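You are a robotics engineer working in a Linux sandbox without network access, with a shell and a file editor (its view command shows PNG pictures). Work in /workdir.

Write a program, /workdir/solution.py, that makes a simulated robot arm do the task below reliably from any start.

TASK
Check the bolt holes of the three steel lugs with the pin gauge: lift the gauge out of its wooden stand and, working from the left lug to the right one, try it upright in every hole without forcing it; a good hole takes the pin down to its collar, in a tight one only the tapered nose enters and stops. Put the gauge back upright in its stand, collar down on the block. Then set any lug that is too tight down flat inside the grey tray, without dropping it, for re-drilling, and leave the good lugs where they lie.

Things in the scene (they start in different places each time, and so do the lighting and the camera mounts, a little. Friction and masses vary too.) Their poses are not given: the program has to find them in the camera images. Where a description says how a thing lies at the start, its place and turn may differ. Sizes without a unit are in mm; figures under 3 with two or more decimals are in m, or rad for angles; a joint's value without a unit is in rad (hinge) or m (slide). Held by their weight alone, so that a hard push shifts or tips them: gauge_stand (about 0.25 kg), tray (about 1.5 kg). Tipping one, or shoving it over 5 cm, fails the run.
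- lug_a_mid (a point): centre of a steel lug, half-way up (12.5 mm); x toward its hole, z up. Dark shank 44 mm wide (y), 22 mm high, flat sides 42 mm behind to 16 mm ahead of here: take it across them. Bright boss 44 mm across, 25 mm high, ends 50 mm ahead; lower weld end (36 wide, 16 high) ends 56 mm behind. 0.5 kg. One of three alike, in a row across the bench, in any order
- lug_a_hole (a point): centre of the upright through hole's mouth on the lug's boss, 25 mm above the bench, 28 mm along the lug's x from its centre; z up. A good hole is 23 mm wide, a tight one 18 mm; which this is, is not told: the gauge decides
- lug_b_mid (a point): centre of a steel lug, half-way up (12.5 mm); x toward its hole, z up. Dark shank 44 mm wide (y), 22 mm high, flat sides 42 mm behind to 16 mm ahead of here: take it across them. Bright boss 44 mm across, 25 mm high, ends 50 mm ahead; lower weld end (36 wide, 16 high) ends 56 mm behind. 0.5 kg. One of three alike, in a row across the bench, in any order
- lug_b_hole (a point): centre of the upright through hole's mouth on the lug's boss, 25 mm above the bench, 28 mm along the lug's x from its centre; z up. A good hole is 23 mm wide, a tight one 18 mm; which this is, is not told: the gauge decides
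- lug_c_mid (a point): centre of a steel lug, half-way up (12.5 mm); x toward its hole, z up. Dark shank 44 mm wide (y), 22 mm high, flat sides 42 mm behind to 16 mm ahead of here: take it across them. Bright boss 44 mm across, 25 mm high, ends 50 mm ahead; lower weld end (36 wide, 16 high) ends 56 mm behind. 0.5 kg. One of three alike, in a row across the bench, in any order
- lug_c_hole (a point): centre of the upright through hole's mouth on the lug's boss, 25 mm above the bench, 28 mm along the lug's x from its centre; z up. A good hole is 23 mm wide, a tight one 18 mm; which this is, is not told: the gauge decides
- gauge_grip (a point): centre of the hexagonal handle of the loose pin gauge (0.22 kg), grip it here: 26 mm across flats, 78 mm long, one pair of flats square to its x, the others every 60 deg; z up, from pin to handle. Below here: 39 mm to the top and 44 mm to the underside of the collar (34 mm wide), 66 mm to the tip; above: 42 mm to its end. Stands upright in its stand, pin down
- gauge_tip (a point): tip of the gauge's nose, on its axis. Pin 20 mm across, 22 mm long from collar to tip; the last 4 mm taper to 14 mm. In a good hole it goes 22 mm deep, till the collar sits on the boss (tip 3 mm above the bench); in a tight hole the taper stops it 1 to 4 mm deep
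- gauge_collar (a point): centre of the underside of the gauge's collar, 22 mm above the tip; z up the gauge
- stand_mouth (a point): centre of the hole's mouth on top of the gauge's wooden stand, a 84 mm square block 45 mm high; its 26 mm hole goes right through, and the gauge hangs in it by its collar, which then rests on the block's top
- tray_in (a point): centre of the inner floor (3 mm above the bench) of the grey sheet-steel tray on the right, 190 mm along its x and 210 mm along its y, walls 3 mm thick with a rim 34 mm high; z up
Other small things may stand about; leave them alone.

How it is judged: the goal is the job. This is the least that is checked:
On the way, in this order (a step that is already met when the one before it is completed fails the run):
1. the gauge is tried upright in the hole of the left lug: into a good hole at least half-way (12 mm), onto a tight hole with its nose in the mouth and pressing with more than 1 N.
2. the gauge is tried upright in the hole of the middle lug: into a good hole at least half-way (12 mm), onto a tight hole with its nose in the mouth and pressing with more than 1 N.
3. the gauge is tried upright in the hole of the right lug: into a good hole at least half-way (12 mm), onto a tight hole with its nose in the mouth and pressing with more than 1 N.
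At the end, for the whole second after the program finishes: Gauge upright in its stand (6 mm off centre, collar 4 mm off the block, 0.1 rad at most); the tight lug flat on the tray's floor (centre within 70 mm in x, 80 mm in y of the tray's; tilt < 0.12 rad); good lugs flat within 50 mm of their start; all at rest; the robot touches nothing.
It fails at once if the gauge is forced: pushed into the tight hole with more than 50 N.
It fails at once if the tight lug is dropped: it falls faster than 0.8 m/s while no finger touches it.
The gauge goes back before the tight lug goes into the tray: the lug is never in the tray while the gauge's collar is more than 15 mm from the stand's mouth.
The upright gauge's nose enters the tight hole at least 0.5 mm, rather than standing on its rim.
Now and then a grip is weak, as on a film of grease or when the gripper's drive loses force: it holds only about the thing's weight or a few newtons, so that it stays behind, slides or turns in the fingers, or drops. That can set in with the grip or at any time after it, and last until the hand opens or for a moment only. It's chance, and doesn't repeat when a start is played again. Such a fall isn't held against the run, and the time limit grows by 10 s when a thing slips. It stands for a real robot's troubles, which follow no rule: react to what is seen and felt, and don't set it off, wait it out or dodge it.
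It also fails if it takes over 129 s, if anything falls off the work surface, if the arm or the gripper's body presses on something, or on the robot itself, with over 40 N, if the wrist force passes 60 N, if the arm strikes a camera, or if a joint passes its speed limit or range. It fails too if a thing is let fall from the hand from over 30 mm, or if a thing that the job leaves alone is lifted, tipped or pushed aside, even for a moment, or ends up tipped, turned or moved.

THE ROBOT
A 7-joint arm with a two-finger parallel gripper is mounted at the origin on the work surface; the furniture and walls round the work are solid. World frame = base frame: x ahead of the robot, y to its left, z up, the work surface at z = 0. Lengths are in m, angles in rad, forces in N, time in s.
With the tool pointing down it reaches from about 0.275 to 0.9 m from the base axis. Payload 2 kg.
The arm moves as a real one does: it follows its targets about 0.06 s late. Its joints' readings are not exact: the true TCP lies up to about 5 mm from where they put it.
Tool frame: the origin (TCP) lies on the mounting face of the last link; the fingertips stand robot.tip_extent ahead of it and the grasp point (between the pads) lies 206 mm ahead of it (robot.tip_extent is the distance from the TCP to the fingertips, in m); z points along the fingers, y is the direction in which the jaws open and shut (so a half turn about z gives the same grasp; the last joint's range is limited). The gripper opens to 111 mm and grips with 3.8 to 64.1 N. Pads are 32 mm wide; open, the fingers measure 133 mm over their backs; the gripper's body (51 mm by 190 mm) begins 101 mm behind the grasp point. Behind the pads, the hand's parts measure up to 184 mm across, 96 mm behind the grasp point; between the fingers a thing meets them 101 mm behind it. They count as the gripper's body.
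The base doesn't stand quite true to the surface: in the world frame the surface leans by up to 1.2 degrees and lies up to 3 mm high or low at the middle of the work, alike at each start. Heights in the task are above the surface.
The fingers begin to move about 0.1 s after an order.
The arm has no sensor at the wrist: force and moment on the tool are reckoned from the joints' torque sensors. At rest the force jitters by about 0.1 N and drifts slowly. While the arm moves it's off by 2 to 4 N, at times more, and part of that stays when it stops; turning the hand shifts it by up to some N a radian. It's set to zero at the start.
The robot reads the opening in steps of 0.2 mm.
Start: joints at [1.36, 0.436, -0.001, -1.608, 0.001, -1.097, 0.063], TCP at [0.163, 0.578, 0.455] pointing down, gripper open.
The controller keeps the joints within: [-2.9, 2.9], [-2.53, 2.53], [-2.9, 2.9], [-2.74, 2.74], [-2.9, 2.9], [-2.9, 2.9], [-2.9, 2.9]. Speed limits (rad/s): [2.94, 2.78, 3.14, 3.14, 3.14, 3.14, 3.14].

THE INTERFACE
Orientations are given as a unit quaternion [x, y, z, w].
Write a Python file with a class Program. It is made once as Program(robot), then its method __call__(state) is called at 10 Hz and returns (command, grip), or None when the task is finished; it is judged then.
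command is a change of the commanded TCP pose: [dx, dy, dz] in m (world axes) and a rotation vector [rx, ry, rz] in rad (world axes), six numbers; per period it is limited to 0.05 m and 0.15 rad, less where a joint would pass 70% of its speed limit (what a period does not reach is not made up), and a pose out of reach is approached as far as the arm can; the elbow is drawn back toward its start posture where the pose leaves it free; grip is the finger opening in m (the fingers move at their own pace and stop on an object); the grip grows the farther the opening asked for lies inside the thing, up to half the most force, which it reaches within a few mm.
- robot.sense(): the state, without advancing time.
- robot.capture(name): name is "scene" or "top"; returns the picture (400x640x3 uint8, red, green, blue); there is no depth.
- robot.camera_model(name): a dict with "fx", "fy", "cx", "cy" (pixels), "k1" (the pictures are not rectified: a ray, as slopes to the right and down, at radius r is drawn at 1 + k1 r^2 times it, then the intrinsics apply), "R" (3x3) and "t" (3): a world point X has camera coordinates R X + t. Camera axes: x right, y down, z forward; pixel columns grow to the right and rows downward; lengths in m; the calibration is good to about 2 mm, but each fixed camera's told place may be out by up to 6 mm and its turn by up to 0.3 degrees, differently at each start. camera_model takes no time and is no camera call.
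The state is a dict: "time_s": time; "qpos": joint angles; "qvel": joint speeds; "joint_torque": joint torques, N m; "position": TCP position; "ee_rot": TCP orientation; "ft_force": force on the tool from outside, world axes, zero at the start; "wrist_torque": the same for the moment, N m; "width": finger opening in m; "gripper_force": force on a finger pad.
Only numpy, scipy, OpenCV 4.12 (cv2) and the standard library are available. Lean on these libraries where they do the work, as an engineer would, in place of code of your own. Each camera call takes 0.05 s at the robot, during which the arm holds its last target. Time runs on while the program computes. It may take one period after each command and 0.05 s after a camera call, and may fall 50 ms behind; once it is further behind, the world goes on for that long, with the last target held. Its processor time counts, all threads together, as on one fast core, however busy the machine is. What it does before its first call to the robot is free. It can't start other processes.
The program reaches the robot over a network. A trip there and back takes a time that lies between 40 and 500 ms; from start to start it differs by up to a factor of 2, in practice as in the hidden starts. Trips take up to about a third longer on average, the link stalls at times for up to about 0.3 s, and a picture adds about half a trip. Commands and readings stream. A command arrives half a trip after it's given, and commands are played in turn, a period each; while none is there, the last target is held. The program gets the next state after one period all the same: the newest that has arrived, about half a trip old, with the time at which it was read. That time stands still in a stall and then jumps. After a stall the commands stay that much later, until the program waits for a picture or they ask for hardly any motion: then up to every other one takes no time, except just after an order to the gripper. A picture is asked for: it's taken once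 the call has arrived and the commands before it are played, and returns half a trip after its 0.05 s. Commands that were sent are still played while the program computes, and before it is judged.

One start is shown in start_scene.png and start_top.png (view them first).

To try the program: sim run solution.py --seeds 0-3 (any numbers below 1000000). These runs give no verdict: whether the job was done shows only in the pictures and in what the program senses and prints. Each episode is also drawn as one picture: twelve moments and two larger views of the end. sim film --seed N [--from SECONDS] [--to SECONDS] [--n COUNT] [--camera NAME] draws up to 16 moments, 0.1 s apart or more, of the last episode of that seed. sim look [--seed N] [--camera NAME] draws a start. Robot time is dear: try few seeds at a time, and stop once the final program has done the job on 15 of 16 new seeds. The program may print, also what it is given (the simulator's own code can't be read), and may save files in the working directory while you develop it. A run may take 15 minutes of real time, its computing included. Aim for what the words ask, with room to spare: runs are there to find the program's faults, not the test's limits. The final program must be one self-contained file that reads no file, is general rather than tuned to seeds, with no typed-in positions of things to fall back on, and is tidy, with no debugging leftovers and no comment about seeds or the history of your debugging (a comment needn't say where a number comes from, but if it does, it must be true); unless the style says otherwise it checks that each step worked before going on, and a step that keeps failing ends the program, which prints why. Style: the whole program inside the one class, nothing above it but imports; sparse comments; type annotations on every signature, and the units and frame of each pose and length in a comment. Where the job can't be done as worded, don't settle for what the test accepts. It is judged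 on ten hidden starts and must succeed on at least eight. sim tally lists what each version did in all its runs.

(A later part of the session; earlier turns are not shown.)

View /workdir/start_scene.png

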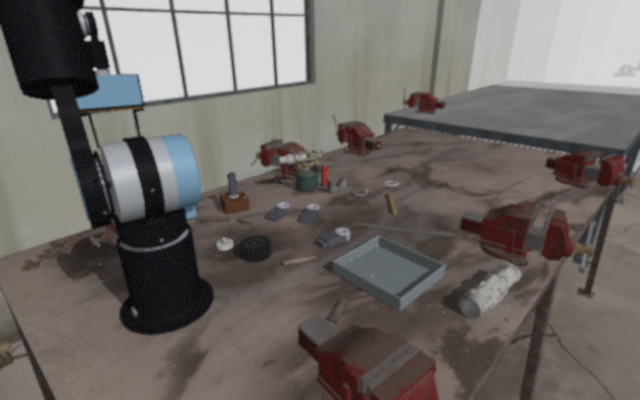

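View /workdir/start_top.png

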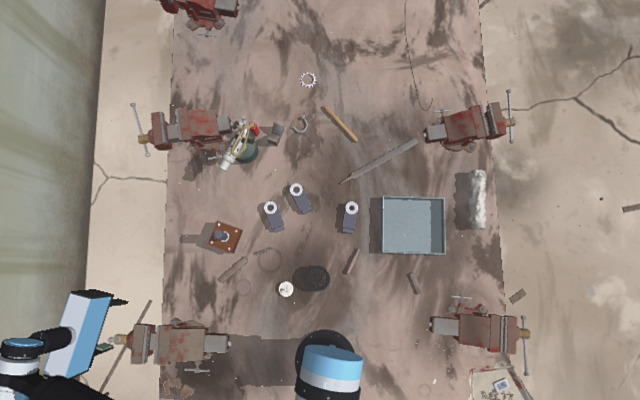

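```bash
cd /workdir; cat > tc.py <<'E'
from vs import *; from tr import R
from scipy.optimize import least_squares
T=[]
for h,i in zip('27b7be 44dced fd4846 49ca51'.split(),range(4)):
    d=pickle.load(open('data/r_%s.pkl'%h,'rb'))
    P=solution.Program(R({n:(d['told'][n],[[p[2] for p in d['pics'] if p[1]==n][0]]) for n in d['told']})); P.survey()
    im=d['pics'][1][2]; bk=d['sights'][5][1]; tip=P.stand.point-[0,0,.022]; ax=P.view_axes(tip)
    f=lambda p:P.posed(P.gauge_solids(True)[1:],tip+p@ax,P.lying(0))
    r=P.fit('scene',im,f,[0,0],[.001,.001],bk); print(r.x*1e3,r.spread*1e3)
    for t,sh in [(P.stand,P.stand_solids()+[s-[0,0,.022] for s in P.gauge_solids(True)[1:]])]+[(l,P.lug_solids(l.bore)) for l in P.lugs]:
        u,v=P.project('scene',t.point).astype(int); K=10
        c=im[v-28:v+18,u-28:u+18]; c=up((c*230./c.max()).astype(np.uint8),K,cv2.INTER_CUBIC)
        for s in P.posed(sh,t.point,P.lying(t.yaw)):
            p=((P.project('scene',s)-[u-28,v-28]+.5)*K).astype(np.int32); cv2.polylines(c,[cv2.convexHull(p)],True,(255,255,0))
        T.append(c)
save('a.png',grid(T[:12],4))
E
python3 tc.py
```

View /workdir/a.png

```text
[-1.1  0.7] [0.4 0.6]
[-0.8  1.3] [0.3 0.7]
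[-1.   3.2] [0.5 1. ]
[-0.  -0.2] [0.2 0.5]
```

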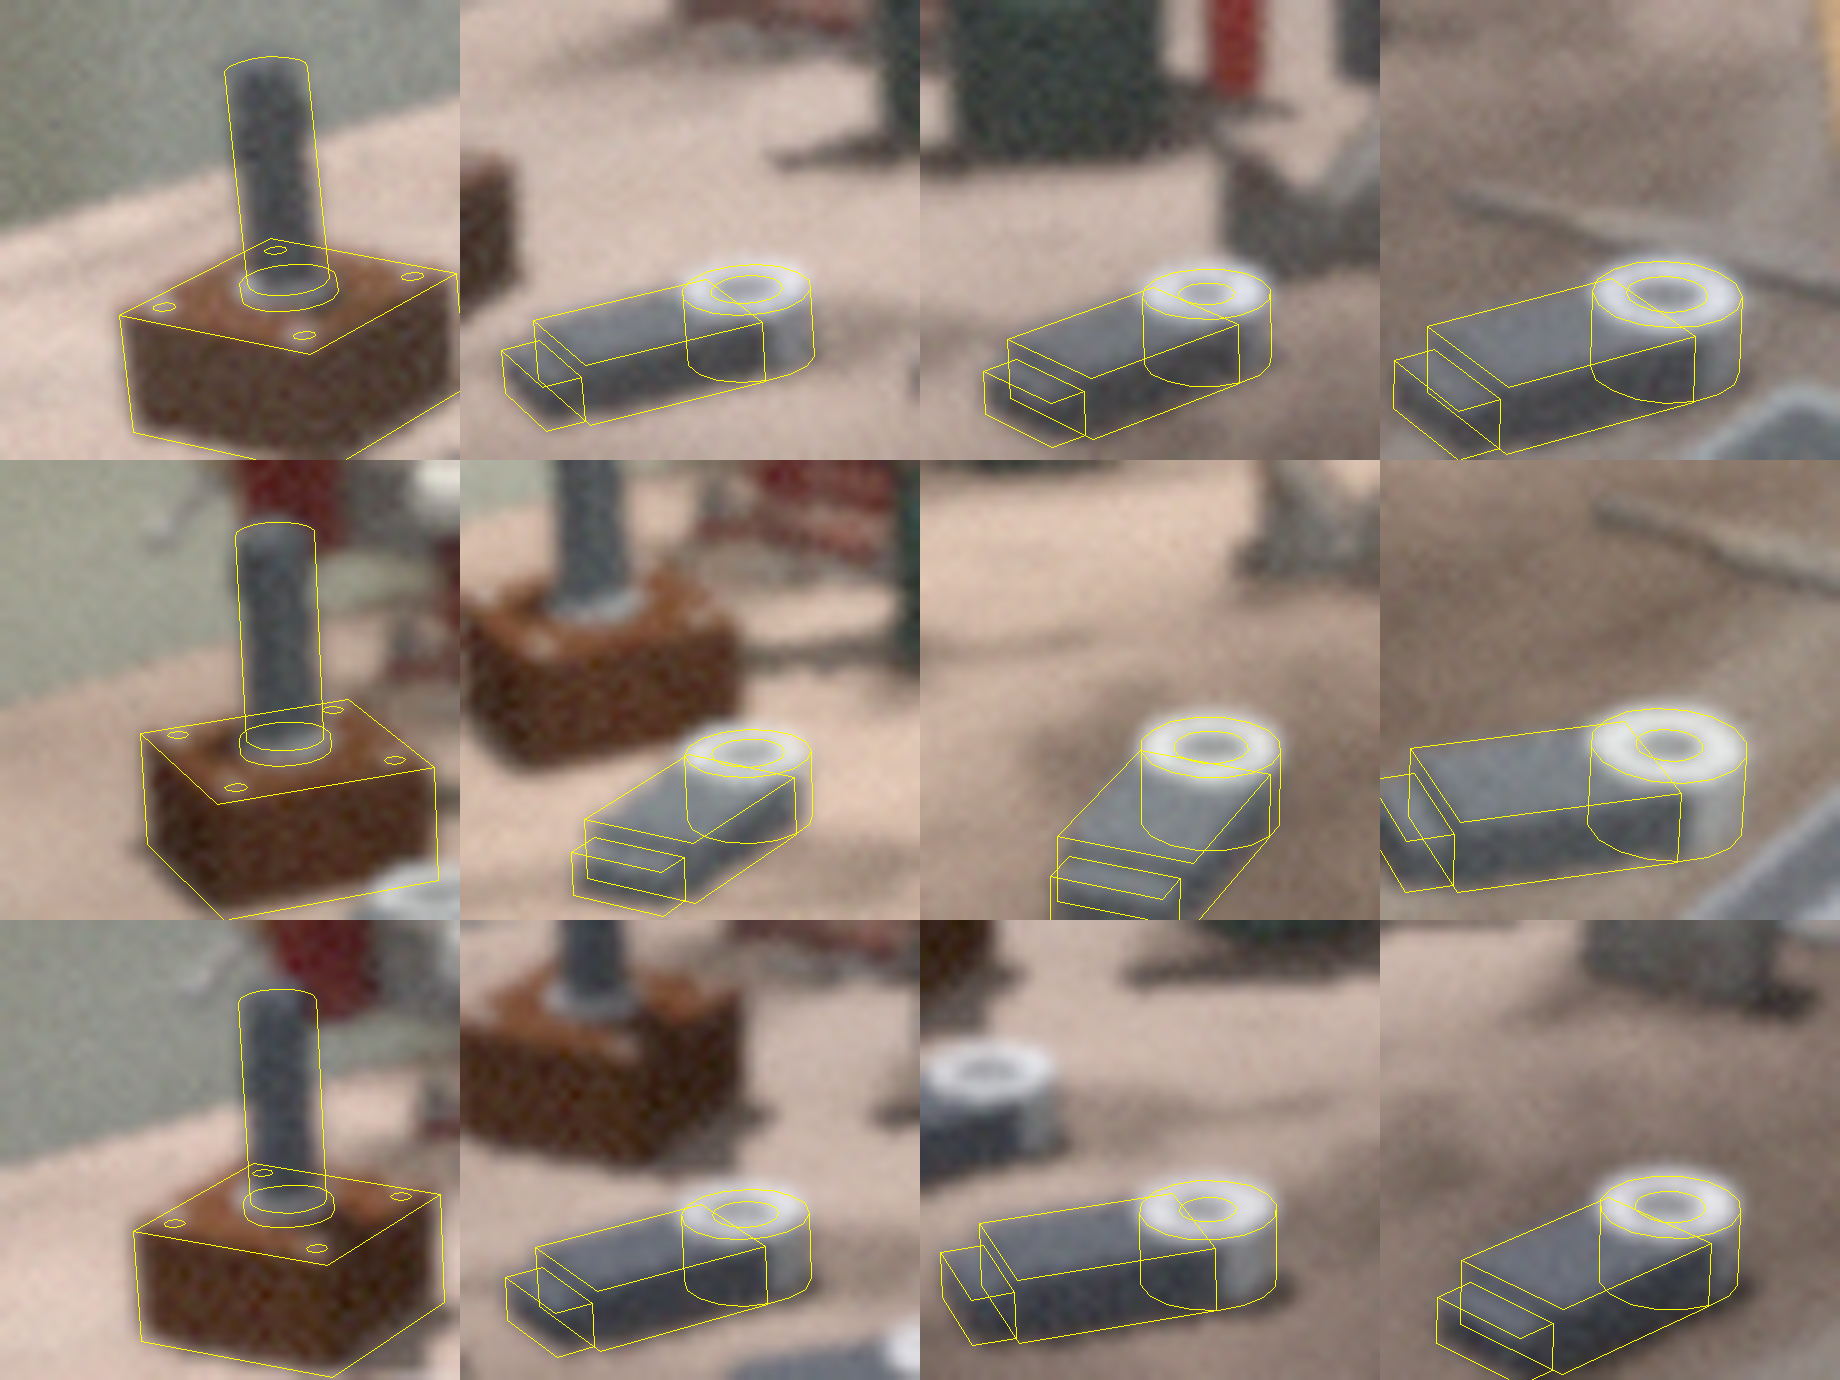

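```bash
cd /workdir; cp solution.py v1_sol.py; python3 - <<'E'
import re
s=open('solution.py').read()
def between(a,b,new):
    global s
    i=s.index(a); j=s.index(b,i); s=s[:i]+new+s[j:]
def rep(a,b):
    global s
    assert s.count(a)==1,(a,s.count(a)); s=s.replace(a,b)
rep("from collections.abc import Callable, Generator, Sequence","from collections import deque\nfrom collections.abc import Callable, Generator, Sequence")
rep("import least_squares","import OptimizeResult, least_squares, linear_sum_assignment")
between("    @dataclass\n    class Thing","    # ---- The job",'''    @dataclass(eq=False)
    class Thing:
        point: np.ndarray  # m, map: centre of the hole's mouth, or of the tray's floor
        yaw: float  # rad, map
        bore: float = 0.0  # m, the hole's width as it looks from above

    @dataclass
    class View:
        camera: str
        picture: np.ndarray
        backdrop: np.ndarray | None = None  # the same view without the gauge
        hidden: Sequence[np.ndarray] = ()  # m, map: solids whose pixels are left out

    # Heights above the bench, m.
    BOSS, SHANK, BLOCK, TRAY_FLOOR, TRAY_RIM, LUG_GRIP = 0.025, 0.022, 0.045, 0.003, 0.034, 0.016
    # Distances from the gauge's tip along its axis, m.
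    PIN, GRIP = 0.022, 0.066
    PADS = np.array([0.0, 0.0, 0.206])  # m, tool: the grasp point
    UP = np.array([0.0, 0.0, 1.0])
    STIFFNESS = 14000.0  # N/m, of the arm against a vertical contact
    SIGHT_RISE = 0.002  # m, how much too high the scene camera shows the held gauge
    CELL = 0.003  # m
    AREA = np.mgrid[0.2:0.85:CELL, -0.6:0.6:CELL]  # m, map: x and y of the searched bench
    TRIES = 4

    def __init__(self, robot: Any) -> None:
        self.robot = robot
        self.cameras = {name: dict(robot.camera_model(name)) for name in ("top", "scene")}
        self.state = robot.sense()
        self.target, self.turn = self.home = self.pose()  # m, arm: the commanded TCP
        self.opening = float(self.state["width"])  # m
        self.held_width = 0.0  # m, the least opening that still holds the thing carried
        self.forces: deque[float] = deque(maxlen=4)  # the latest upward forces
        self.tare = 0.0  # the upward force read when touching nothing
        self.centre = np.zeros(3)  # m, map: the middle of the work
        self.plane = np.zeros(3)  # map: the bench's height there (m), its slopes along x and y
        # Kalman state: arm minus map (m), its gradients along x and y, the gauge's tip (m, tool).
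        self.belief = np.zeros(12)
        self.doubt = np.diag(np.repeat([0.004, 0.004, 0.004, 0.01], 3) ** 2)
        self.steps = self.work()

    def __call__(self, state: dict[str, Any]) -> tuple[np.ndarray, float] | None:
        self.state = state
        self.forces.append(state["ft_force"][2])
        try:
            return next(self.steps), self.opening
        except StopIteration:
            return None
        except self.Failed as reason:
            print(f"Stopped: {reason}")
            return None

''')
between("    # ---- The job","    def search_spots",'''    # ---- The job ----

    def work(self) -> Steps:
        self.survey()
        rejects = yield from self.check_lugs()
        for i, lug in enumerate(rejects):
            yield from self.reject(lug, 0.064 * (i - (len(rejects) - 1) / 2))
        print(f"Done: {len(rejects)} of {len(self.lugs)} lugs set aside")

    def check_lugs(self) -> Steps:
        """Gauges the lugs, puts the gauge back and returns the tight lugs."""
        tight: dict[Program.Thing, bool] = {}
        for attempt in range(self.TRIES):
            try:
                if attempt:
                    yield from self.rescue_gauge()
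                waiting = self.lugs[len(tight):]
                if waiting or not self.hangs_in(self.stand, self.gauge_tip):
                    yield from self.take_gauge()
                    for lug in waiting:
                        tight[lug] = yield from self.check_hole(lug)
                        print(f"Lug {len(tight)} from the left is {'tight' if tight[lug] else 'good'}")
                    yield from self.return_gauge()
                    self.confirm_gauge()
                return [lug for lug in self.lugs if tight[lug]]
            except self.Slipped as reason:
                print(f"Recovering: {reason}")
        raise self.Failed("the gauge keeps slipping")

    def take_gauge(self) -> Steps:
        """Grips the upright gauge across its flats and lifts it clear."""
        tip = self.gauge_tip  # m, map
        grip = tip + self.GRIP * self.normal()  # m, map
        view = self.lugs[1].point - self.eye("scene")
        heading = np.arctan2(view[1], view[0]) - 0.15  # the scene camera looks between the fingers
        yaw = heading + (self.gauge_yaw - heading) % (np.pi / 3) - np.pi / 6
        self.opening = 0.065
        yield from self.move_pads(grip + 0.08 * self.UP, self.downward(yaw), 0.45)
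        yield from self.move_pads(grip, self.turn, 0.15)
        yield from self.clamp(0.023, 0.033)
        self.forget_tip(self.PADS + self.GRIP * self.UP, [0.01, 0.0007, 0.01])
        # Closing shifts the gauge along the jaws' travel only.
        self.learn(tip, [self.turn.apply([1, 0, 0]), self.UP], [0.0008, 0.0005], self.pose())
        taken = self.pose()
        yield from self.move_tip(self.on_bench(tip, 0.07), 0.1)
        yield from self.sight()
        if self.hangs_in(self.stand, tip):
            # Past the pin's play in the hole, that shift takes the stand along.
            shift = (self.tip_at(*taken) - self.stand.point) * [1, 1, 0]  # m, map
            self.stand.point = self.stand.point + shift * (1 - 0.002 / max(np.linalg.norm(shift), 0.002))

    def check_hole(self, lug: Thing) -> Steps:
        """Tries the gauge in the lug's hole and returns whether that is tight."""
        above = lug.point + 0.04 * self.UP  # m, map
        yield from self.move_tip(above, 0.28)
        yield from self.sight()
        tight = yield from self.probe(lug)
        yield from self.move_tip(above, 0.12)
        yield from self.sight()  # the depths count only if the gauge kept its place in the hand
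        return tight

    def probe(self, lug: Thing) -> Steps:
        """Feels for the hole and returns whether the gauge stops with only its nose in it."""
        looks_wide = lug.bore > 0.0212
        referenced, stops = False, 0
        for spot in self.search_spots(lug.point, 0.0028):
            contact = yield from self.insert(spot, looks_wide)
            if contact is None:
                raise self.Slipped("the gauge meets no resistance")
            depth = lug.point[2] - self.tip_at(*contact)[2]  # m
            if abs(depth - self.PIN) < 0.004:
                self.learn(lug.point - self.PIN * self.UP, np.eye(3), [0.003, 0.003, 0.0003], contact)
                return False
            if not -0.004 < depth < 0.007:
                raise self.Slipped(f"the gauge stops at a depth of {1000 * depth:.0f} mm")
            yield from self.move_tip(spot + 0.006 * self.UP, 0.08)
            if not referenced:
                yield from self.touch_shank(lug)
                referenced = True
                depth = lug.point[2] - self.tip_at(*contact)[2]
            print(f"The gauge stops {1000 * depth:.1f} mm deep")
            stops += 0.0013 < depth < 0.005
            # The taper can also catch on the edge of a good hole, so a doubtful stop is repeated.
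            if stops >= (3 if looks_wide else 1):
                self.learn(lug.point, np.eye(3)[:2], [0.0015, 0.0015], contact)
                return True
            yield from self.move_tip(spot + 0.006 * self.UP, 0.1)
            if not -0.0015 < depth < 0.005:
                raise self.Slipped("the depths do not agree")
        raise self.Failed("the gauge's nose does not find the hole")

    def touch_shank(self, lug: Thing) -> Steps:
        """Touches the flat shank, which gives the zero for depths in the hole beside it."""
        spot = self.on_bench(lug.point + self.lying(lug.yaw).apply([-0.04, 0, 0]), self.SHANK)  # m, map
        yield from self.move_tip(spot + 0.009 * self.UP, 0.1)
        yield from self.move_tip(spot + self.clearance() * self.UP, 0.08)
        contact = yield from self.press(self.clearance() + 0.004)
        if contact is None:
            raise self.Slipped("the gauge meets no resistance")
        self.learn(spot, [self.UP], [0.0001], contact)
        yield from self.move_tip(spot + 0.009 * self.UP, 0.08)

    def insert(self, mouth: np.ndarray, roomy: bool) -> Steps:
        """Lowers the gauge into mouth (m, map) until it rests; returns as press does."""
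        clearance = self.clearance()  # m
        yield from self.move_tip(mouth + clearance * self.UP, 0.1)
        contact = yield from self.press(2 * clearance + 0.002)
        if contact is not None:
            return contact
        if roomy and np.mean(self.forces) - self.tare < 3.0:
            yield from self.move_tip(mouth + (clearance - self.PIN) * self.UP, 0.04)
        to_seat = self.tip_at(self.target, self.turn)[2] - mouth[2] + self.PIN  # m
        return (yield from self.press(to_seat + clearance + 0.003, tare=False))

    def return_gauge(self) -> Steps:
        """Lowers the held gauge into its stand, lets go and backs off."""
        mouth = self.stand.point  # m, map
        yield from self.move_tip(mouth + 0.025 * self.UP, 0.3)
        yield from self.sight()
        for spot in self.search_spots(mouth, 0.007):
            contact = yield from self.insert(spot, True)
            if contact is None or mouth[2] - self.tip_at(*contact)[2] > 0.012:
                break
            yield from self.move_tip(spot + 0.008 * self.UP, 0.08)
        else:
            raise self.Failed("the gauge does not go into its stand")
        yield from self.release(0.06)
        yield from self.move(self.target + 0.085 * self.UP, self.turn, 0.25)

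    def confirm_gauge(self) -> None:
        """Checks that the gauge has stayed upright in its stand."""
        views = [self.View("scene", self.robot.capture("scene"), self.backdrops["scene"])]
        seat = self.stand.point - self.PIN * self.UP  # m, map
        axes = self.view_axes(seat)

        def solids(p: np.ndarray) -> Program.Solids:
            return self.posed(self.gauge_outline()[1:], seat + p @ axes, self.lying(0.0))

        fit = self.fit(views, solids, [0.0, self.SIGHT_RISE], [0.001, 0.001])
        if fit.gain < fit.cost / 2 or np.abs(fit.x).max() > 0.007:
            raise self.Slipped("the gauge does not show in its stand")

    def rescue_gauge(self) -> Steps:
        """Ends with the gauge standing upright at a known place and the hand open."""
        for _ in range(self.TRIES):
            try:
                if self.held_width:
                    yield from self.put_slipped_gauge_down()
                top, scene = yield from self.look_again()
                axis = self.find_gauge(top, scene)
                if axis is None:
                    return
                yield from self.stand_gauge_up(axis)
            except self.Slipped as reason:
                print(f"Recovering: {reason}")
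        raise self.Failed("the gauge cannot be stood up again")

    def put_slipped_gauge_down(self) -> Steps:
        """Leaves the gauge in the hole it is still in, or else in its stand."""
        self.forget_tip(self.belief[9:], [0.003, 0.002, 0.03])
        yield from self.sight()
        tip = self.tip_at(*self.pose())  # m, map
        holder = next((thing for thing in (self.stand, *self.lugs) if self.hangs_in(thing, tip)), None)
        if holder:
            yield from self.press(tip[2] - holder.point[2] + self.PIN + 0.002)
            yield from self.release(0.06)
            return
        if tip[2] < self.on_bench(tip, 0.055)[2]:
            yield from self.move_tip(self.on_bench(tip, 0.065), 0.08)
            self.forget_tip(self.belief[9:], [0.003, 0.002, 0.03])
            yield from self.sight()
        yield from self.move_tip(self.stand.point + 0.025 * self.UP, 0.2)
        self.forget_tip(self.belief[9:], [0.003, 0.002, 0.03])
        yield from self.return_gauge()

    def stand_gauge_up(self, axis: np.ndarray) -> Steps:
        """Picks up the fallen gauge, whose axis (map) points to its top, and puts it in its stand."""
        tilt, bearing = np.arccos(axis[2]), np.arctan2(axis[1], axis[0])
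        side = 1.0 if np.cos(bearing - 0.35) > 0 else -1.0  # keeps the last joint in its range
        yaw = np.arctan2(side * axis[1], side * axis[0])
        turn = self.downward(yaw) * Rotation.from_rotvec([0, -side * tilt / 4, 0])
        grips = [self.gauge_tip + (self.GRIP + shift) * axis for shift in (0, 0.012, -0.012, 0.024, 0.034)]
        grip = grips[np.argmax([min(self.finger_room(point, yaw, 0.048)[0], 0.008) for point in grips])]
        grip = np.r_[grip[:2], max(grip[2], self.on_bench(grip, 0.019)[2])]  # m, map
        yield from self.straddle(grip, turn, 0.048)
        yield from self.clamp(0.023, 0.033)
        self.forget_tip((self.PADS + turn.inv().apply(self.gauge_tip - grip)) * [1, 0, 1], [0.004] * 3)
        yield from self.move_pads(grip + 0.05 * self.UP, turn, 0.12)
        # The hand ends up leaning away to the left of the stand, at right angles to the arm.
        last_yaw = np.arctan2(self.stand.point[1], self.stand.point[0]) - side * np.pi / 2
        above = self.stand.point + (0.035 + self.GRIP) * self.UP  # m, map
        yield from self.move_pads((grip + above) / 2 + 0.09 * self.UP, self.downward((yaw + last_yaw) / 2), 0.3)
        upright = self.downward(last_yaw) * Rotation.from_rotvec([0, side * tilt * 3 / 4, 0])
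        yield from self.move_pads(above + 0.02 * self.UP, upright, 0.3)
        yield from self.return_gauge()
        yield from self.move_pads(above + 0.07 * self.UP, self.downward(last_yaw + side * 0.8), 0.3)

    def reject(self, lug: Thing, lane: float) -> Steps:
        """Sets the lug in the tray, lane (m) to the left of its centre."""
        for _ in range(self.TRIES):
            try:
                yield from self.carry_lug(lug, lane)
            except self.Slipped as reason:
                print(f"Recovering: {reason}")
            yield from self.look_again(lug)
            if self.lies_in_tray(lug):
                return
        raise self.Failed("the tight lug does not get into the tray")

    def carry_lug(self, lug: Thing, lane: float) -> Steps:
        """Takes the lug across its shank to lane (m) left of the tray's centre and lets it down."""
        grip = self.on_bench(lug.point + self.lying(lug.yaw).apply([-0.03, 0, 0]), self.LUG_GRIP)  # m, map
        yaw = (lug.yaw + np.pi / 2) % np.pi - np.pi / 2
        openings = np.arange(0.058, 0.085, 0.004)  # m
        opening = openings[np.argmax([self.finger_room(grip, yaw, width)[0] for width in openings])]
        yield from self.straddle(grip, self.downward(yaw), opening)
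        yield from self.clamp(0.04, 0.05)
        goal = self.on_bench(self.tray.point + self.lying(self.tray.yaw).apply([0, lane, 0]),
                             self.LUG_GRIP + self.TRAY_FLOOR)  # m, map
        yield from self.move_pads(grip + 0.06 * self.UP, self.turn, 0.1)
        yield from self.move_pads(goal + 0.057 * self.UP, self.downward(self.tray.yaw), 0.25)
        yield from self.move_pads(goal + 0.01 * self.UP, self.turn, 0.08)
        yield from self.press(0.013)
        yield from self.release(0.062)

    def straddle(self, grip: np.ndarray, turn: Rotation, opening: float) -> Steps:
        """Lowers the jaws, at opening (m), to grip (m, map), feeling past anything close by."""
        ahead = turn.apply([1, 0, 0])
        room, height = self.finger_room(grip, np.arctan2(ahead[1], ahead[0]), opening)  # m
        self.opening = opening
        yield from self.move_pads(self.on_bench(grip, 0.17), turn, 0.45)
        if room < 0.011:
            reach = self.robot.tip_extent - self.PADS[2] + 0.016 * abs(ahead[2])  # m, below the grasp point
            yield from self.move_pads(self.on_bench(grip, height + reach + 0.003), turn, 0.2)
            if (yield from self.press(0.009)) is not None:
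                self.nudge_offset(turn.apply([0, 1, 0]))
                raise self.Slipped("a finger lands on something")
        yield from self.move_pads(grip, turn, 0.15)

    def finger_room(self, grip: np.ndarray, yaw: float, opening: float) -> tuple[float, float]:
        """The gap (m) from fingers at grip (m, map) to the nearest thing, and its height (m)."""
        corners = np.mgrid[-0.016:0.017:0.008, 0:0.012:0.011, 0:1].reshape(3, -1).T + [0, opening / 2, 0]
        fingers = grip + self.lying(yaw).apply(np.r_[corners, -corners])
        # Each thing with its outline's centre along its x, its half sizes and its height (m).
        boxes = [(lug, -0.031, [0.053, 0.022], self.BOSS) for lug in self.lugs]
        boxes += [(self.stand, 0.0, [0.042, 0.042], self.BLOCK), (self.tray, 0.0, [0.097, 0.107], self.TRAY_RIM)]
        gaps = []
        for thing, centre, half, height in boxes:
            local = self.lying(thing.yaw).inv().apply(fingers - thing.point)[:, :2] - [centre, 0]
            outside = (np.abs(local) - half).max(axis=1)
            gaps.append(((np.abs(outside) if thing is self.tray else outside).min(), height))
        return min(gaps)

    def hangs_in(self, holder: Thing, tip: np.ndarray) -> bool:
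        """Whether a gauge with its tip there (m, map) has its pin in the holder's hole."""
        return np.linalg.norm((tip - holder.point)[:2]) < 0.009 and tip[2] < holder.point[2] - 0.008

    def lies_in_tray(self, lug: Thing) -> bool:
        outline = np.vstack(self.posed(self.lug_solids(lug.bore), lug.point, self.lying(lug.yaw)))  # m, map
        local = self.lying(self.tray.yaw).inv().apply(outline - self.tray.point)
        return bool((np.abs(local[:, :2]) < [0.098, 0.108]).all())

''')
rep('''                self.nudge_offset(turn.apply([0, 1, 0]))
''','')
between("    def settle(","    # ---- Where the gauge",'''    def settle(self) -> Steps:
        """Waits until the readings show the TCP on its target, making up any shortfall."""
        target, turn = self.target, self.turn
        for _ in range(self.TRIES):
            arrived = 0
            for _ in range(16):
                position, rotation = self.pose()
                arrived += (np.linalg.norm(position - target) < 0.001
                            and (rotation * turn.inv()).magnitude() < 0.01)
                if arrived == 2:
                    return
                yield from self.wait(1)
            self.target, self.turn = self.pose()
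            yield from self.move(target, turn, 0.1)
        raise self.Failed("the arm does not reach its target")

    def press(self, travel: float, tare: bool = True) -> Steps:
        """Feels down by at most travel (m); returns the TCP pose (m, arm) of first contact or None.

        The target leads the late readings only as far as gives a gentle force on contact.
        """
        floor = self.target[2] - travel  # m, arm
        if tare:
            yield from self.settle()
            self.tare = np.mean(self.forces)
        for _ in range(int(travel / 0.00005) + 30):
            position, turn = self.pose()
            force = self.forces[-1] - self.tare
            if force > 10.0:
                return position + force / self.STIFFNESS * self.UP, turn
            if position[2] < floor:
                return None
            wanted = max(position[2] - (28.0 - force) / self.STIFFNESS, floor - 0.002)  # m, arm
            yield from self.step(self.target - np.clip(self.target[2] - wanted, 0, 0.0008) * self.UP, self.turn)
        raise self.Failed("the arm does not follow its target")

    def clamp(self, least: float, most: float) -> Steps:
        """Shuts the jaws firmly on something least to most (m) wide."""
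        yield from self.settle()
        wide = self.opening  # m
        for _ in range(self.TRIES):
            self.opening = least - 0.01
            widths = []
            while len(widths) < 20 and not (len(widths) > 3 and widths[-4] < most and np.ptp(widths[-4:]) < 0.0005):
                yield from self.wait(1)
                widths.append(self.state["width"])
            if not least < widths[-1] < most:
                raise self.Slipped(f"the jaws shut to {1000 * widths[-1]:.0f} mm")
            if self.state["gripper_force"] > 15.0:
                self.held_width = least - 0.003
                return
            print("The grip is weak: gripping again")
            yield from self.open_jaws(wide)
        raise self.Failed("the gripper has no force")

    def release(self, opening: float) -> Steps:
        """Takes the pressure off and opens the jaws to opening (m)."""
        self.held_width = 0.0
        yield from self.move(self.target + 0.001 * self.UP, self.turn, 0.05)
        yield from self.open_jaws(opening)

    def open_jaws(self, opening: float) -> Steps:
        """Opens the jaws to opening (m)."""
        self.opening = opening
        for _ in range(30):
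            yield from self.wait(1)
            if self.state["width"] > opening - 0.004:
                return
        raise self.Failed("the gripper does not open")

''')
between("    def clearance(","    def forget_tip",'''    def clearance(self) -> float:
        """How far (m) above a surface the tip's fast approach must end."""
        return 0.001 + 2 * self.tip_doubt(self.UP)

''')
rep("pose: tuple[np.ndarray, Rotation] | None = None) -> None:","pose: tuple[np.ndarray, Rotation]) -> None:")
rep('''Takes in that the tip lay at tip (m, map), to within spread (m) along directions."""
        pose = pose or self.pose()
''','''Takes in that at a TCP pose (m, arm) the tip lay at tip (m, map), to within spread (m)."""
''')
rep('''        yield from self.wait(2)
        picture = self.robot.capture("scene")
        yield from self.settle()
''','''        yield from self.wait(2)
        picture = self.robot.capture("scene")
        yield from self.settle()
''')
rep("if abs(miss) > 0.002 + 3 * np.hypot(noise, self.tip_doubt(axis)):","if abs(miss) > 0.001 + 3 * np.hypot(noise, self.tip_doubt(axis)):")
rep("self.learn(seen, axes, spread)","self.learn(seen, axes, spread, self.pose())")
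between("    def survey(","    def find_tray",'''    def survey(self) -> None:
        """Finds the stand, the gauge, the lugs and the tray, and adjusts the cameras on them."""
        pictures = {name: self.robot.capture(name) for name in self.cameras}
        self.stand = self.find_stand(pictures["top"])
        self.fit_stand_and_gauge(pictures["top"])
        lugs = self.find_lugs(pictures["top"])
        if len(lugs) < 3:
            raise self.Failed("fewer than three lugs are in view")
        self.lugs = [lugs[i] for i in np.argsort([-lug.point[1] for lug in lugs])]
        self.centre = np.mean([thing.point for thing in (self.stand, *self.lugs)], axis=0)
        self.adjust_cameras(pictures["scene"])
        self.tray = self.find_tray(pictures["top"])
        self.gauge_tip = self.stand.point - self.PIN * self.normal()  # m, map
        gauge = self.posed(self.gauge_solids(), self.gauge_tip, self.lying(0.0))
        self.backdrops = {}
        for name, picture in pictures.items():
            mask = self.silhouette(name, gauge, (0, 0, *picture.shape[1::-1]), 2)
            self.backdrops[name] = cv2.inpaint(picture, mask.astype(np.uint8), 3, cv2.INPAINT_TELEA)

    def look_again(self, carried: Thing | None = None) -> Steps:
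        """Takes the empty hand out of view, finds the lugs afresh and returns both pictures."""
        yield from self.open_jaws(max(self.opening, 0.05))
        rise = max(0.14 + self.PADS[2] - self.target[2], 0.0)  # m
        yield from self.move(self.target + rise * self.UP, self.turn, 0.25)
        yield from self.move(self.home[0], self.home[1], 0.48)
        top = self.robot.capture("top")
        found = self.find_lugs(top)
        gaps = np.array([[np.linalg.norm(lug.point - new.point) for new in found] for lug in self.lugs])  # m
        matches = dict(zip(*linear_sum_assignment(np.minimum(gaps, 0.05))))
        for i, lug in enumerate(self.lugs):
            if i in matches and (lug is carried or gaps[i, matches[i]] < 0.05):
                lug.point, lug.yaw = found[matches[i]].point, found[matches[i]].yaw
            elif lug is carried:
                raise self.Failed("the tight lug is not in view, or does not lie flat")
        return top, None if carried else self.robot.capture("scene")

    def find_stand(self, top: np.ndarray) -> Thing:
        def template(x: np.ndarray, y: np.ndarray) -> list[np.ndarray]:
            screw, side = np.hypot(abs(x) - 0.031, abs(y) - 0.031), np.maximum(abs(x), abs(y))
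            wood = (side < 0.042) & (screw > 0.005) & (np.hypot(x, y) > 0.02)
            return [self.contrast(wood, (side > 0.042) & (side < 0.055)),
                    self.contrast(screw < 0.004, screw < 0.009)]

        bright, _, wood = self.tones(self.plan_view(top, self.BLOCK))
        found, = self.search([wood, bright], template, 0.08, np.radians(np.arange(0, 90, 6)), 1)
        if found[3] < 0.55:
            raise self.Failed("the gauge's stand is not in view")
        return self.Thing(self.on_bench(found, self.BLOCK), found[2])

    def fit_stand_and_gauge(self, top: np.ndarray) -> None:
        """Refines the stand's place and finds the turn of the gauge centred in it."""
        def solids(p: np.ndarray) -> Program.Solids:
            mouth = self.on_bench(p, self.BLOCK)
            return (self.posed(self.stand_solids(), mouth, self.lying(p[2]))
                    + self.posed(self.gauge_solids(), mouth - self.PIN * self.UP, self.lying(p[3])))

        fits = [self.fit([self.View("top", top)], solids, [*self.stand.point[:2], self.stand.yaw, yaw],
                         [0.001, 0.001, 0.02, 0.1]) for yaw in (0.0, 0.5)]
        best = fits[int(fits[1].cost < fits[0].cost)].x
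        self.stand.point, self.stand.yaw = self.on_bench(best, self.BLOCK), best[2]
        self.gauge_yaw = best[3]  # rad, map: square to a pair of flats

    def find_lugs(self, top: np.ndarray) -> list[Thing]:
        def template(x: np.ndarray, y: np.ndarray) -> list[np.ndarray]:
            radius = np.hypot(x, y)
            boss = (radius > 0.012) & (radius < 0.021)
            shank = (abs(x + 0.052) < 0.03) & (abs(y) < 0.021)
            beside = (abs(x + 0.052) < 0.04) & (abs(y) < 0.032) & (radius > 0.024)
            ring = self.contrast(boss, radius < 0.008) + self.contrast(boss, abs(radius - 0.027) < 0.003)
            return [0.5 * ring - 0.4 * self.contrast(shank, beside), 0.3 * self.contrast(shank, beside)]

        def solids(p: np.ndarray) -> Program.Solids:
            return self.posed(self.lug_solids(p[3]), self.on_bench(p, self.BOSS), self.lying(p[2]))

        bright, grey, _ = self.tones(self.plan_view(top, self.BOSS))
        lugs = []
        for found in self.search([bright, grey], template, 0.1, np.radians(np.arange(-180, 180, 12)), 3):
            if found[3] > 0.36:
                p = self.fit([self.View("top", top)], solids, [*found[:3], 0.021], [0.001, 0.001, 0.02, 0.002]).x
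                lugs.append(self.Thing(self.on_bench(p, self.BOSS), p[2], p[3]))
        return lugs

    def find_gauge(self, top: np.ndarray, scene: np.ndarray) -> np.ndarray | None:
        """Finds the gauge wherever it is; returns its axis (map), or None if it stands upright."""
        def template(x: np.ndarray, y: np.ndarray) -> list[np.ndarray]:
            return [self.contrast((abs(x) < 0.05) & (abs(y) < 0.012), (abs(x) < 0.065) & (abs(y) < 0.024))]

        def solids(p: np.ndarray) -> Program.Solids:
            turn = Rotation.from_rotvec([p[3], p[4], 0])
            return self.posed(self.gauge_outline(), p[:3] - turn.apply(0.054 * self.UP), turn)

        now, before = self.plan_view(top, 0.02), self.plan_view(self.backdrops["top"], 0.02)
        changed = np.clip(np.abs(now - before).max(axis=2) / 25, 0, 1) * self.tones(now)[1]
        # Each start is the gauge's middle (m, map) and its tilt from upright (rad, about x and y).
        starts = [[*holder.point + 0.032 * self.UP, 0, 0] for holder in (self.stand, *self.lugs)]
        for found in self.search([changed], template, 0.08, np.radians(np.arange(0, 180, 10)), 2):
            roll = np.array([-np.sin(found[2]), np.cos(found[2])])
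            starts.append([*self.on_bench(found, 0.054), 0, 0])
            starts += [[*self.on_bench(found, height), *(sign * tilt * roll)]
                       for sign in (-1, 1) for height, tilt in ((0.015, 1.6), (0.03, 1.3), (0.03, 1.85))]
        views = [self.View(name, picture, self.backdrops[name]) for name, picture in (("top", top), ("scene", scene))]
        steps = [0.001, 0.001, 0.001, 0.03, 0.03]
        fits = [self.fit(views, solids, start, steps, 5) for start in starts]
        best = self.fit(views, solids, fits[np.argmax([fit.gain for fit in fits])].x, steps)
        if best.gain < best.cost / 3:
            raise self.Failed("the gauge is not in view")
        axis = Rotation.from_rotvec([*best.x[3:], 0]).apply(self.UP)
        self.gauge_tip = best.x[:3] - 0.054 * axis
        self.stand = self.find_stand(top)
        if axis[2] < np.cos(0.2):
            return axis
        self.fit_upright_gauge(views[0], best.x[:3] - 0.054 * self.normal())
        return None

    def fit_upright_gauge(self, top: View, tip: np.ndarray) -> None:
        """Refines the place and turn of a gauge that stands with its tip near tip (m, map)."""
        height = next((holder.point[2] - self.PIN for holder in (self.stand, *self.lugs)
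                       if self.hangs_in(holder, tip)), tip[2])  # m, map

        def solids(p: np.ndarray) -> Program.Solids:
            return self.posed(self.gauge_solids(), np.r_[p[:2], height], self.lying(p[2]))

        fits = [self.fit([top], solids, [*tip[:2], yaw], [0.001, 0.001, 0.1]) for yaw in (0.0, 0.5)]
        best = fits[int(fits[1].cost < fits[0].cost)].x
        self.gauge_tip, self.gauge_yaw = np.r_[best[:2], height], best[2]

''')
rep("_, grey, _ = self.plan_view(top, 0.02)","_, grey, _ = self.tones(self.plan_view(top, 0.02))")
rep("for solid in self.gauge_solids()[1:]]","for solid in self.gauge_solids()]")
rep('self.fit("scene", scene, solids, shift, [0.001, 0.001]).x','self.fit([self.View("scene", scene)], solids, shift, [0.001, 0.001]).x')
between("        moves = np.array([axes[0], self.normal()])","    def search(",'''        view = self.View("scene", scene, self.backdrops["scene"], hand)
        moves = np.array([axes[0], self.normal()])

        def solids(p: np.ndarray) -> Program.Solids:
            return self.posed(self.gauge_outline(), expected + p @ moves, self.lying(0.0))

        starts = np.mgrid[-0.008:0.009:0.004, -0.048:0.031:0.006].reshape(2, -1).T  # m, along moves
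        reach = [solid for a in (-0.012, 0.012) for b in (-0.045, 0.0) for solid in solids(np.array([a, b]))]
        mismatch = self.matcher(view, [np.vstack(reach)])
        start = starts[np.argmin([np.abs(mismatch(solids(p))).sum() for p in starts])]
        fit = self.fit([view], solids, start, [0.001, 0.001])
        return expected + fit.x @ moves - self.SIGHT_RISE * self.UP, np.hypot(fit.spread, [0.0005, 0.0011])

    def plan_view(self, top: np.ndarray, height: float) -> np.ndarray:
        """The colours of AREA at height (m) above the bench."""
        points = self.on_bench(np.moveaxis(self.AREA, 0, -1), height)
        pixels = self.project("top", points).astype(np.float32)
        return cv2.remap(top, pixels, None, cv2.INTER_LINEAR).astype(np.float32)

    @staticmethod
    def tones(view: np.ndarray) -> tuple[np.ndarray, np.ndarray, np.ndarray]:
        """How bright, how grey and how wooden each pixel looks, from 0 to about 1."""
        red, green, blue = cv2.split(view)
        warmth = (red - blue) / (red + blue + 1)
        bright = view.min(axis=2)
        wood = ((warmth > 0.25) & (green > 1.15 * blue)).astype(np.float32)
        return bright / np.percentile(bright, 99.7), np.clip((0.09 - warmth) / 0.06, 0, 1), wood

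''')
between("    def fit(self, name","    def draw(",'''    def fit(self, views: Sequence[View], solids: Callable, start: Sequence[float], steps: Sequence[float],
            rounds: int = 12) -> OptimizeResult:
        """Refines the parameters of solids from start; steps are their typical small changes.

        The result also has their spread and, with backdrops, the gain in cost over drawing nothing.
        """
        start, steps = np.array(start, float), np.array(steps)
        matchers = [self.matcher(view, solids(start)) for view in views]
        origin = 20.0  # in steps, since the solver's differences are relative to the value

        def residuals(scaled: np.ndarray) -> np.ndarray:
            drawn = solids(start + (scaled - origin) * steps)
            return np.concatenate([mismatch(drawn) for mismatch in matchers])

        result = least_squares(residuals, np.full(len(start), origin), diff_step=0.004, loss="soft_l1",
                               f_scale=6.0, max_nfev=rounds, xtol=5e-4)
        result.x = start + (result.x - origin) * steps
        noise = 3 * np.sqrt(np.mean(result.fun ** 2))  # neighbouring pixels and colours err alike
        result.spread = noise * steps * np.sqrt(np.diag(np.linalg.pinv(result.jac.T @ result.jac)))
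        blank = np.concatenate([mismatch([]) for mismatch in matchers])
        result.gain = 6.0 * (np.hypot(6.0, blank) - 6.0).sum() - result.cost
        return result

    def matcher(self, view: View, region: Solids) -> Callable:
        """A function giving the colour errors, round region (m, map), of solids in their best colours."""
        corners, size = self.project(view.camera, np.vstack(region)), np.array(view.picture.shape[1::-1])
        low = np.clip(corners.min(axis=0).astype(int) - 4, 0, size - 2)
        high = np.clip(corners.max(axis=0).astype(int) + 6, low + 2, size)
        box, window = (*low, *high), np.s_[low[1]:high[1], low[0]:high[0]]
        used = self.silhouette(view.camera, region, box, 3) & ~self.silhouette(view.camera, view.hidden, box, 1)
        seen = view.picture[window][used].astype(float)
        ramps = np.argwhere(used) / used.shape - 0.5

        def mismatch(solids: Program.Solids) -> np.ndarray:
            shares = self.draw(view.camera, solids, box)[used]
            behind = shares[:, :1]
            if view.backdrop is None:
                basis, wanted = np.c_[shares, behind * ramps], seen
            else:
                basis, wanted = shares[:, 1:], seen - behind * view.backdrop[window][used]
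            colours = np.linalg.solve(basis.T @ basis + 1e-4 * np.eye(basis.shape[1]), basis.T @ wanted)
            return (basis @ colours - wanted).ravel()

        return mismatch

''')
between("    def gauge_solids(","    def finger_solids",'''    def gauge_solids(self) -> Solids:
        """m, from the tip: the collar and the handle with their top faces, as seen in a hole."""
        return [self.prism(0.017, (self.PIN, 0.027)), self.prism(0.017, (0.027,)),
                self.prism(0.015, (0.027, 0.105), 6), self.prism(0.015, (0.106,), 6)]

    def gauge_outline(self) -> Solids:
        """m, from the tip: the pin, the collar and the handle at any turn about the axis."""
        pin = np.vstack([self.prism(0.007, (0,)), self.prism(0.01, (0.004, self.PIN))])
        return [pin, self.prism(0.017, (self.PIN, 0.027)), self.prism(0.014, (0.027, 0.106))]

''')
open('solution.py','w').write(s)
d=open('dev.py').read()
d=d.replace("'backdrop','colours'","'backdrops'").replace("r=yield from super().clamp(*a); print(s.t(),'clamp',r,","yield from super().clamp(*a); print(s.t(),'clamp',").replace("s.state['gripper_force']); return r","s.state['gripper_force'])")
d+='''    def find_gauge(s,top,scene):
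        s.gl.append((s.snap(),copy.deepcopy((s.stand,s.lugs,s.tray)),top,scene)); r=super().find_gauge(top,scene); print(s.t(),'gauge at',(s.gauge_tip-[0,0,s.on_bench(s.gauge_tip,0)[2]])*1e3,None if r is None else r*100,'stand',s.stand.point*1e3); return r
    def fit(s,views,*a,**k):
        r=super().fit(views,*a,**k); s.lastfit=r; return r
    def confirm_gauge(s):
        try: super().confirm_gauge()
        finally: print(s.t(),'confirm',s.lastfit.x*1e3,'%.1f'%(s.lastfit.gain/s.lastfit.cost))
    def search(s,v,t,reach,*a):
        r=super().search(v,t,reach,*a)
        if reach==.1: print(s.t(),'lug scores',np.array(r)[:,3]*100)
        return r
    def look_again(s,*a):
        old=[l.point.copy() for l in s.lugs]; r=yield from super().look_again(*a); print('   lugs moved',np.array([np.linalg.norm(l.point-o) for l,o in zip(s.lugs,old)])*1e3); return r
    def straddle(s,g,turn,o):
        a=turn.apply([1,0,0]); print(s.t(),'straddle',o,np.array(s.finger_room(g,np.arctan2(a[1],a[0]),o))*1e3); yield from super().straddle(g,turn,o)
'''
d=d.replace("s.sights=[];","s.sights=[];s.gl=[];").replace("sights=s.sights,","sights=s.sights,gl=s.gl,")
open('dev.py','w').write(d)
E
cat > tl.py <<'E'
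from common import *; from tr import R; import solution
np.set_printoptions(precision=2,suppress=True)
class Q(solution.Program):
    def search(s,v,t,reach,y,n):
        r=super().search(v,t,reach,y,n+1); print(np.array(r)[:,3],end=' '); return r[:n]
for x in D: P=Q(R(x)); P.survey(); print(np.array([l.bore*1e3 for l in P.lugs]))
E
python3 tl.py; sim run dev.py --seeds 4-7
```

```text
[1.15 0.38] [0.74 0.68 0.61 0.32] [0.82 0.55] [24.66 19.26 24.01]
[0.97 0.36] [0.79 0.72 0.54 0.33] [0.88 0.53] [25.78 23.59 19.03]
[0.98 0.35] [0.8  0.78 0.78 0.35] [0.85 0.57] [22.87 18.23 22.25]
[1.02 0.37] [0.76 0.7  0.62 0.3 ] [0.81 0.54] [25.62 24.71 19.05]
[1.   0.33] [0.82 0.76 0.61 0.35] [0.85 0.58] [24.83 18.94 23.47]
[1.08 0.39] [0.79 0.77 0.73 0.33] [0.92 0.58] [20.38 23.86 24.35]
[1.12 0.36] [0.74 0.7  0.68 0.31] [0.73 0.47] [20.47 24.84 24.01]
[1.13 0.36] [0.8  0.75 0.69 0.35] [0.84 0.55] [25.55 20.56 24.24]
[1.08 0.43] [0.8  0.76 0.71 0.31] [0.95 0.58] [23.98 23.41 18.31]
[1.03 0.41] [0.78 0.69 0.67 0.32] [0.85 0.54] [24.02 19.55 23.57]
[1.01 0.3 ] [0.73 0.68 0.55 0.31] [0.85 0.56] [25.9  19.86 24.07]
[1.07 0.36] [0.82 0.74 0.73 0.35] [0.82 0.49] [23.56 23.16 18.07]
seed 4: ran (71.92 s, 1.11 s of it while the program computed)
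  peaks (forces smoothed over 0.04 s; joint_speed as a share of its limit): {'wrist_N': 20.11, 'joint_speed': 0.31}
  printed:
    id 84f267
      0.0 lug scores [81.6 76.3 61.4]
    plane [-0.1  4.7 12.7] stand [523.2 363.3  47.8] bores [24.8 18.9 23.5]
      5.5 clamp 25.8 31.8
      7.3 sight miss [-5.7  0.3] sd [0.9 2.1] doubt [4.1 0.6]
      9.5 sight miss [-2.8 -0.4] sd [0.6 1.2] doubt [1.2 1. ]
     15.8 contact tip z 4.0 b [ 6.3 -3.3  0. ] h [  0.2  -0.2 272.4] lat [2.  2.9]
     17.6 sight miss [-0.5  1.3] sd [0.6 1.2] doubt [0.6 0.4]
    Lug 1 from the left is good
     19.5 sight miss [-0.2  1.5] sd [0.6 1.3] doubt [0.8 0.8]
     23.6 contact tip z 20.9 b [ 6.3 -3.5  0.1] h [  0.9  -0.2 273. ] lat [0.2 0.4]
     28.0 contact tip z 20.1 b [ 6.3 -3.5  0.1] h [  0.9  -0.2 273. ] lat [3.2 2.1]
    The gauge stops 2.4 mm deep
     30.0 sight miss [ 0.3 -0. ] sd [0.6 1.3] doubt [0.4 0.4]
    Lug 2 from the left is tight
     31.6 sight miss [ 0.8 -0.9] sd [0.7 1.2] doubt [0.5 0.5]
     37.1 contact tip z 3.3 b [ 6.4 -3.4  0. ] h [  0.5  -0.2 272.2] lat [1.9 2.2]
     38.8 sight miss [0.2 0.3] sd [0.7 1.2] doubt [0.4 0.4]
    Lug 3 from the left is good
     42.1 sight miss [1.1 0.2] sd [0.9 2.1] doubt [0.6 0.4]
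     47.8 contact tip z 23.6 b [ 6.2 -3.3  0. ] h [  0.6  -0.2 272.2] lat [3.1 2.9]
     49.5 confirm [-1.2  0.6] 3.7
     49.5 straddle 0.08199999999999999 [18.9 25. ]
     55.5 clamp 44.0 32.0
     64.1 contact tip z -45.2 b [ 6.2 -3.3  0. ] h [  0.6  -0.2 272.2] lat [2.8 2.9]
     69.5 lug scores [80.3 61.6 40.9]
       lugs moved [  1.5 396.8   2.5]
    Done: 1 of 3 lugs set aside
seed 5: ran (105.75 s, 2.22 s of it while the program computed)
  peaks (forces smoothed over 0.04 s; joint_speed as a share of its limit): {'wrist_N': 23.32, 'joint_speed': 0.31}
  printed:
    id 34de3d
      0.0 lug scores [79.  76.8 72.8]
    plane [-0.2  5.2 13.5] stand [519.  362.9  48.3] bores [20.4 23.9 24.3]
      5.4 clamp 25.8 32.0
      7.1 sight miss [-0.7  0.6] sd [1.  1.7] doubt [4.1 0.6]
      9.6 sight miss [-0.3  1.2] sd [0.7 1.2] doubt [1.4 1.1]
     16.8 contact tip z 14.1 b [ 0.6 -0.7 -0. ] h [  0.1  -0.  271.9] lat [2.3 1.8]
    Recovering: the gauge stops at a depth of 11 mm
     17.6 sight miss [-2.2  7.9] sd [1.5 2.6] doubt [ 2.2 27.7]
     19.4 sight miss [-0.2  1.1] sd [0.7 1.1] doubt [ 2.2 28.1]
     22.5 sight miss [ 4.3 -0.4] sd [1.3 1.8] doubt [ 2.4 28.6]
     31.1 contact tip z 23.4 b [-0.3 -1.5 -0.2] h [  1.    0.8 263.2] lat [3.4 2.7]
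     34.6 lug scores [77.  75.4 71.2]
       lugs moved [1.2 0.1 0.1]
     34.6 gauge at [517.2 362.3  23. ] None stand [518.  363.   48.3]
     40.8 clamp 26.0 32.0
     42.6 sight miss [0.7 0.6] sd [0.9 1.6] doubt [1.2 0.5]
     45.0 sight miss [ 0.2 -0. ] sd [0.8 1.2] doubt [0.9 0.9]
     48.4 contact tip z 23.5 b [-0.1 -1.1 -0.1] h [  0.3   0.2 272.4] lat [3.3 3.3]
     51.7 contact tip z 22.6 b [-0.1 -1.1 -0.1] h [  0.3   0.2 272.4] lat [2.2 2.3]
    The gauge stops 2.1 mm deep
     53.7 sight miss [0.3 1. ] sd [0.7 1.2] doubt [0.5 0.4]
    Lug 1 from the left is tight
     55.7 sight miss [0.6 0.4] sd [0.6 1.2] doubt [0.6 0.5]
     61.2 contact tip z 3.0 b [-0.2 -1.   0. ] h [  0.6   0.2 272.9] lat [2.4 3.1]
     63.0 sight miss [-1.2  1.1] sd [0.5 1.2] doubt [0.4 0.4]
    Lug 2 from the left is good
     64.5 sight miss [-0.3  0.2] sd [0.8 1.5] doubt [0.5 0.6]
     70.6 contact tip z 2.5 b [-0.2 -1.3  0. ] h [  0.6   0.1 272.9] lat [3.8 2.6]
     72.4 sight miss [-1.2 -0.1] sd [0.8 1.5] doubt [0.4 0.5]
    Lug 3 from the left is good
     75.6 sight miss [0.2 0.7] sd [0.9 1.6] doubt [0.6 0.3]
     81.2 contact tip z 23.3 b [-0.1 -1.3 -0. ] h [  0.6   0.1 272.9] lat [1.9 3. ]
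     82.8 confirm [-0.2 -1.5] 5.9
     82.8 straddle 0.08199999999999999 [18.9 25. ]
     88.8 clamp 44.0 32.0
     98.3 contact tip z -46.3 b [-0.1 -1.3 -0. ] h [  0.6   0.1 272.9] lat [3.9 3.9]
    103.4 lug scores [78.9 77.2 50.2]
       lugs moved [416.4   2.    2.1]
    Done: 1 of 3 lugs set aside
seed 6: stopped at 54.55 s: the arm or the gripper's body pressed on something with over 40 N (gripper body/arm wrist3 on gauge_c3) (54.55 s, 0.76 s of it while the program computed)
  peaks (forces smoothed over 0.04 s; joint_speed as a share of its limit): {'wrist_N': 44.24, 'joint_speed': 0.25}
  printed:
    id d21804
      0.0 lug scores [73.9 69.8 68.2]
    plane [0.7 5.1 9.8] stand [556.9 275.9  47.3] bores [20.5 24.8 24. ]
      5.4 clamp 25.8 31.9
      7.1 sight miss [-4.1  2. ] sd [0.7 1.3] doubt [4.1 0.6]
      8.7 sight miss [1.4 0.4] sd [0.6 1.1] doubt [0.8 0.7]
     11.6 contact tip z 24.7 b [ 2.3 -1.5  0. ] h [  0.1  -0.1 272.1] lat [3.5 3. ]
     14.8 contact tip z 22.1 b [ 2.3 -1.5  0. ] h [  0.1  -0.1 272.1] lat [1.1 2. ]
    The gauge stops 0.4 mm deep
     18.0 contact tip z 25.2 b [ 2.3 -1.5  0. ] h [  0.1  -0.1 272.2] lat [2.  3.2]
    The gauge stops -0.2 mm deep
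     21.5 contact tip z 22.9 b [ 2.3 -1.5  0. ] h [  0.1  -0.1 272.2] lat [1.9 2.8]
    The gauge stops 2.1 mm deep
     23.2 sight miss [-0.7  1.8] sd [0.6 1.1] doubt [0.4 0.3]
    Lug 1 from the left is tight
     24.7 sight miss [1.4 0.5] sd [0.6 1.1] doubt [0.6 0.5]
     30.1 contact tip z 2.5 b [ 1.9 -1.4  0. ] h [  0.8  -0.1 272.1] lat [2.5 3. ]
     31.8 sight miss [-1.   0.8] sd [0.6 1.1] doubt [0.4 0.4]
    Lug 2 from the left is good
     33.8 sight miss [-1.4  1.1] sd [0.5 1.2] doubt [0.7 0.7]
     39.2 contact tip z 3.7 b [ 2.1 -1.7 -0. ] h [  1.2  -0.1 271.9] lat [3.4 1.5]
     41.0 sight miss [-0.3  1.6] sd [0.5 1.2] doubt [0.4 0.5]
    Lug 3 from the left is good
     43.6 sight miss [-0.4  1.4] sd [0.8 1.4] doubt [0.4 0.3]
     48.6 contact tip z 23.7 b [ 2.1 -1.7 -0. ] h [  1.6  -0.1 272. ] lat [2. 4.]
     50.2 confirm [-0.9  2.8] 3.5
     50.2 straddle 0.07399999999999998 [14.9 25. ]
seed 7: ran (90.52 s, 3.92 s of it while the program computed)
  peaks (forces smoothed over 0.04 s; joint_speed as a share of its limit): {'wrist_N': 16.34, 'joint_speed': 0.18}
  printed:
    id cd4c93
      0.0 lug scores [79.5 74.8 69. ]
    plane [-0.4  1.6 16.4] stand [470.1 357.5  48.8] bores [25.6 20.6 24.2]
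      5.7 clamp 25.8 32.0
      7.5 sight miss [ -3.4 -23.7] sd [1.4 1.6] doubt [3.2 1. ]
    Recovering: the gauge has moved 24 mm in the hand
      8.3 sight miss [ -3.4 -24. ] sd [1.4 1.6] doubt [ 4.7 28.7]
      9.8 sight miss [  0.1 -19.1] sd [1.5 1.6] doubt [ 3.4 28.6]
     11.4 sight miss [ -1.3 -23.3] sd [1.5 1.5] doubt [ 3.1 28.7]
     27.5 lug scores [78.8 74.9 69.8]
       lugs moved [0.  0.1 0.1]
     27.5 gauge at [467.7 358.8  23. ] None stand [470.  357.   48.8]
     33.8 clamp 25.8 32.0
     35.6 sight miss [ -1.2 -24.1] sd [1.5 1.6] doubt [2.2 0.9]
    Recovering: the gauge has moved 24 mm in the hand
     36.4 sight miss [ -1.3 -23.4] sd [1.4 1.6] doubt [ 3.  28.6]
     37.8 sight miss [ -0.7 -19.1] sd [1.4 1.5] doubt [ 2.9 28.6]
     39.5 sight miss [ -1.5 -23.5] sd [1.6 1.6] doubt [ 2.9 28.6]
     55.7 lug scores [78.8 75.1 69.9]
       lugs moved [0. 0. 0.]
     55.7 gauge at [467.4 359.2  23. ] None stand [470.  357.   48.8]
     62.4 clamp 26.0 32.0
     64.2 sight miss [ -0.8 -24.3] sd [1.6 1.6] doubt [2.1 0.9]
    Recovering: the gauge has moved 24 mm in the hand
     65.1 sight miss [ -1.1 -23.6] sd [1.4 1.5] doubt [ 2.9 28.6]
     66.4 sight miss [ 3.  21.2] sd [0.8 1.7] doubt [ 2.8 28.6]
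     68.2 sight miss [-0.1  4.1] sd [0.8 1.5] doubt [ 2.8 28.6]
     77.0 contact tip z 25.7 b [ 2.3 -0.9  2. ] h [  1.3   0.6 270.7] lat [3.1 1.8]
     80.9 lug scores [78.8 75.1 69.7]
       lugs moved [0. 0. 0.]
     80.9 gauge at [468.6 358.   23. ] None stand [470.  357.   48.8]
     87.1 clamp 25.8 32.0
     88.9 sight miss [ -1.  -24.2] sd [1.4 1.5] doubt [2.  0.8]
    Recovering: the gauge has moved 24 mm in the hand
    Stopped: the gauge keeps slipping
seed 4 drawn, picture: /workdir/pics/film_26_4.png
seed 5 drawn, picture: /workdir/pics/film_26_5.png
seed 6 drawn, picture: /workdir/pics/film_26_6.png
seed 7 drawn, picture: /workdir/pics/film_26_7.png
4 run
```

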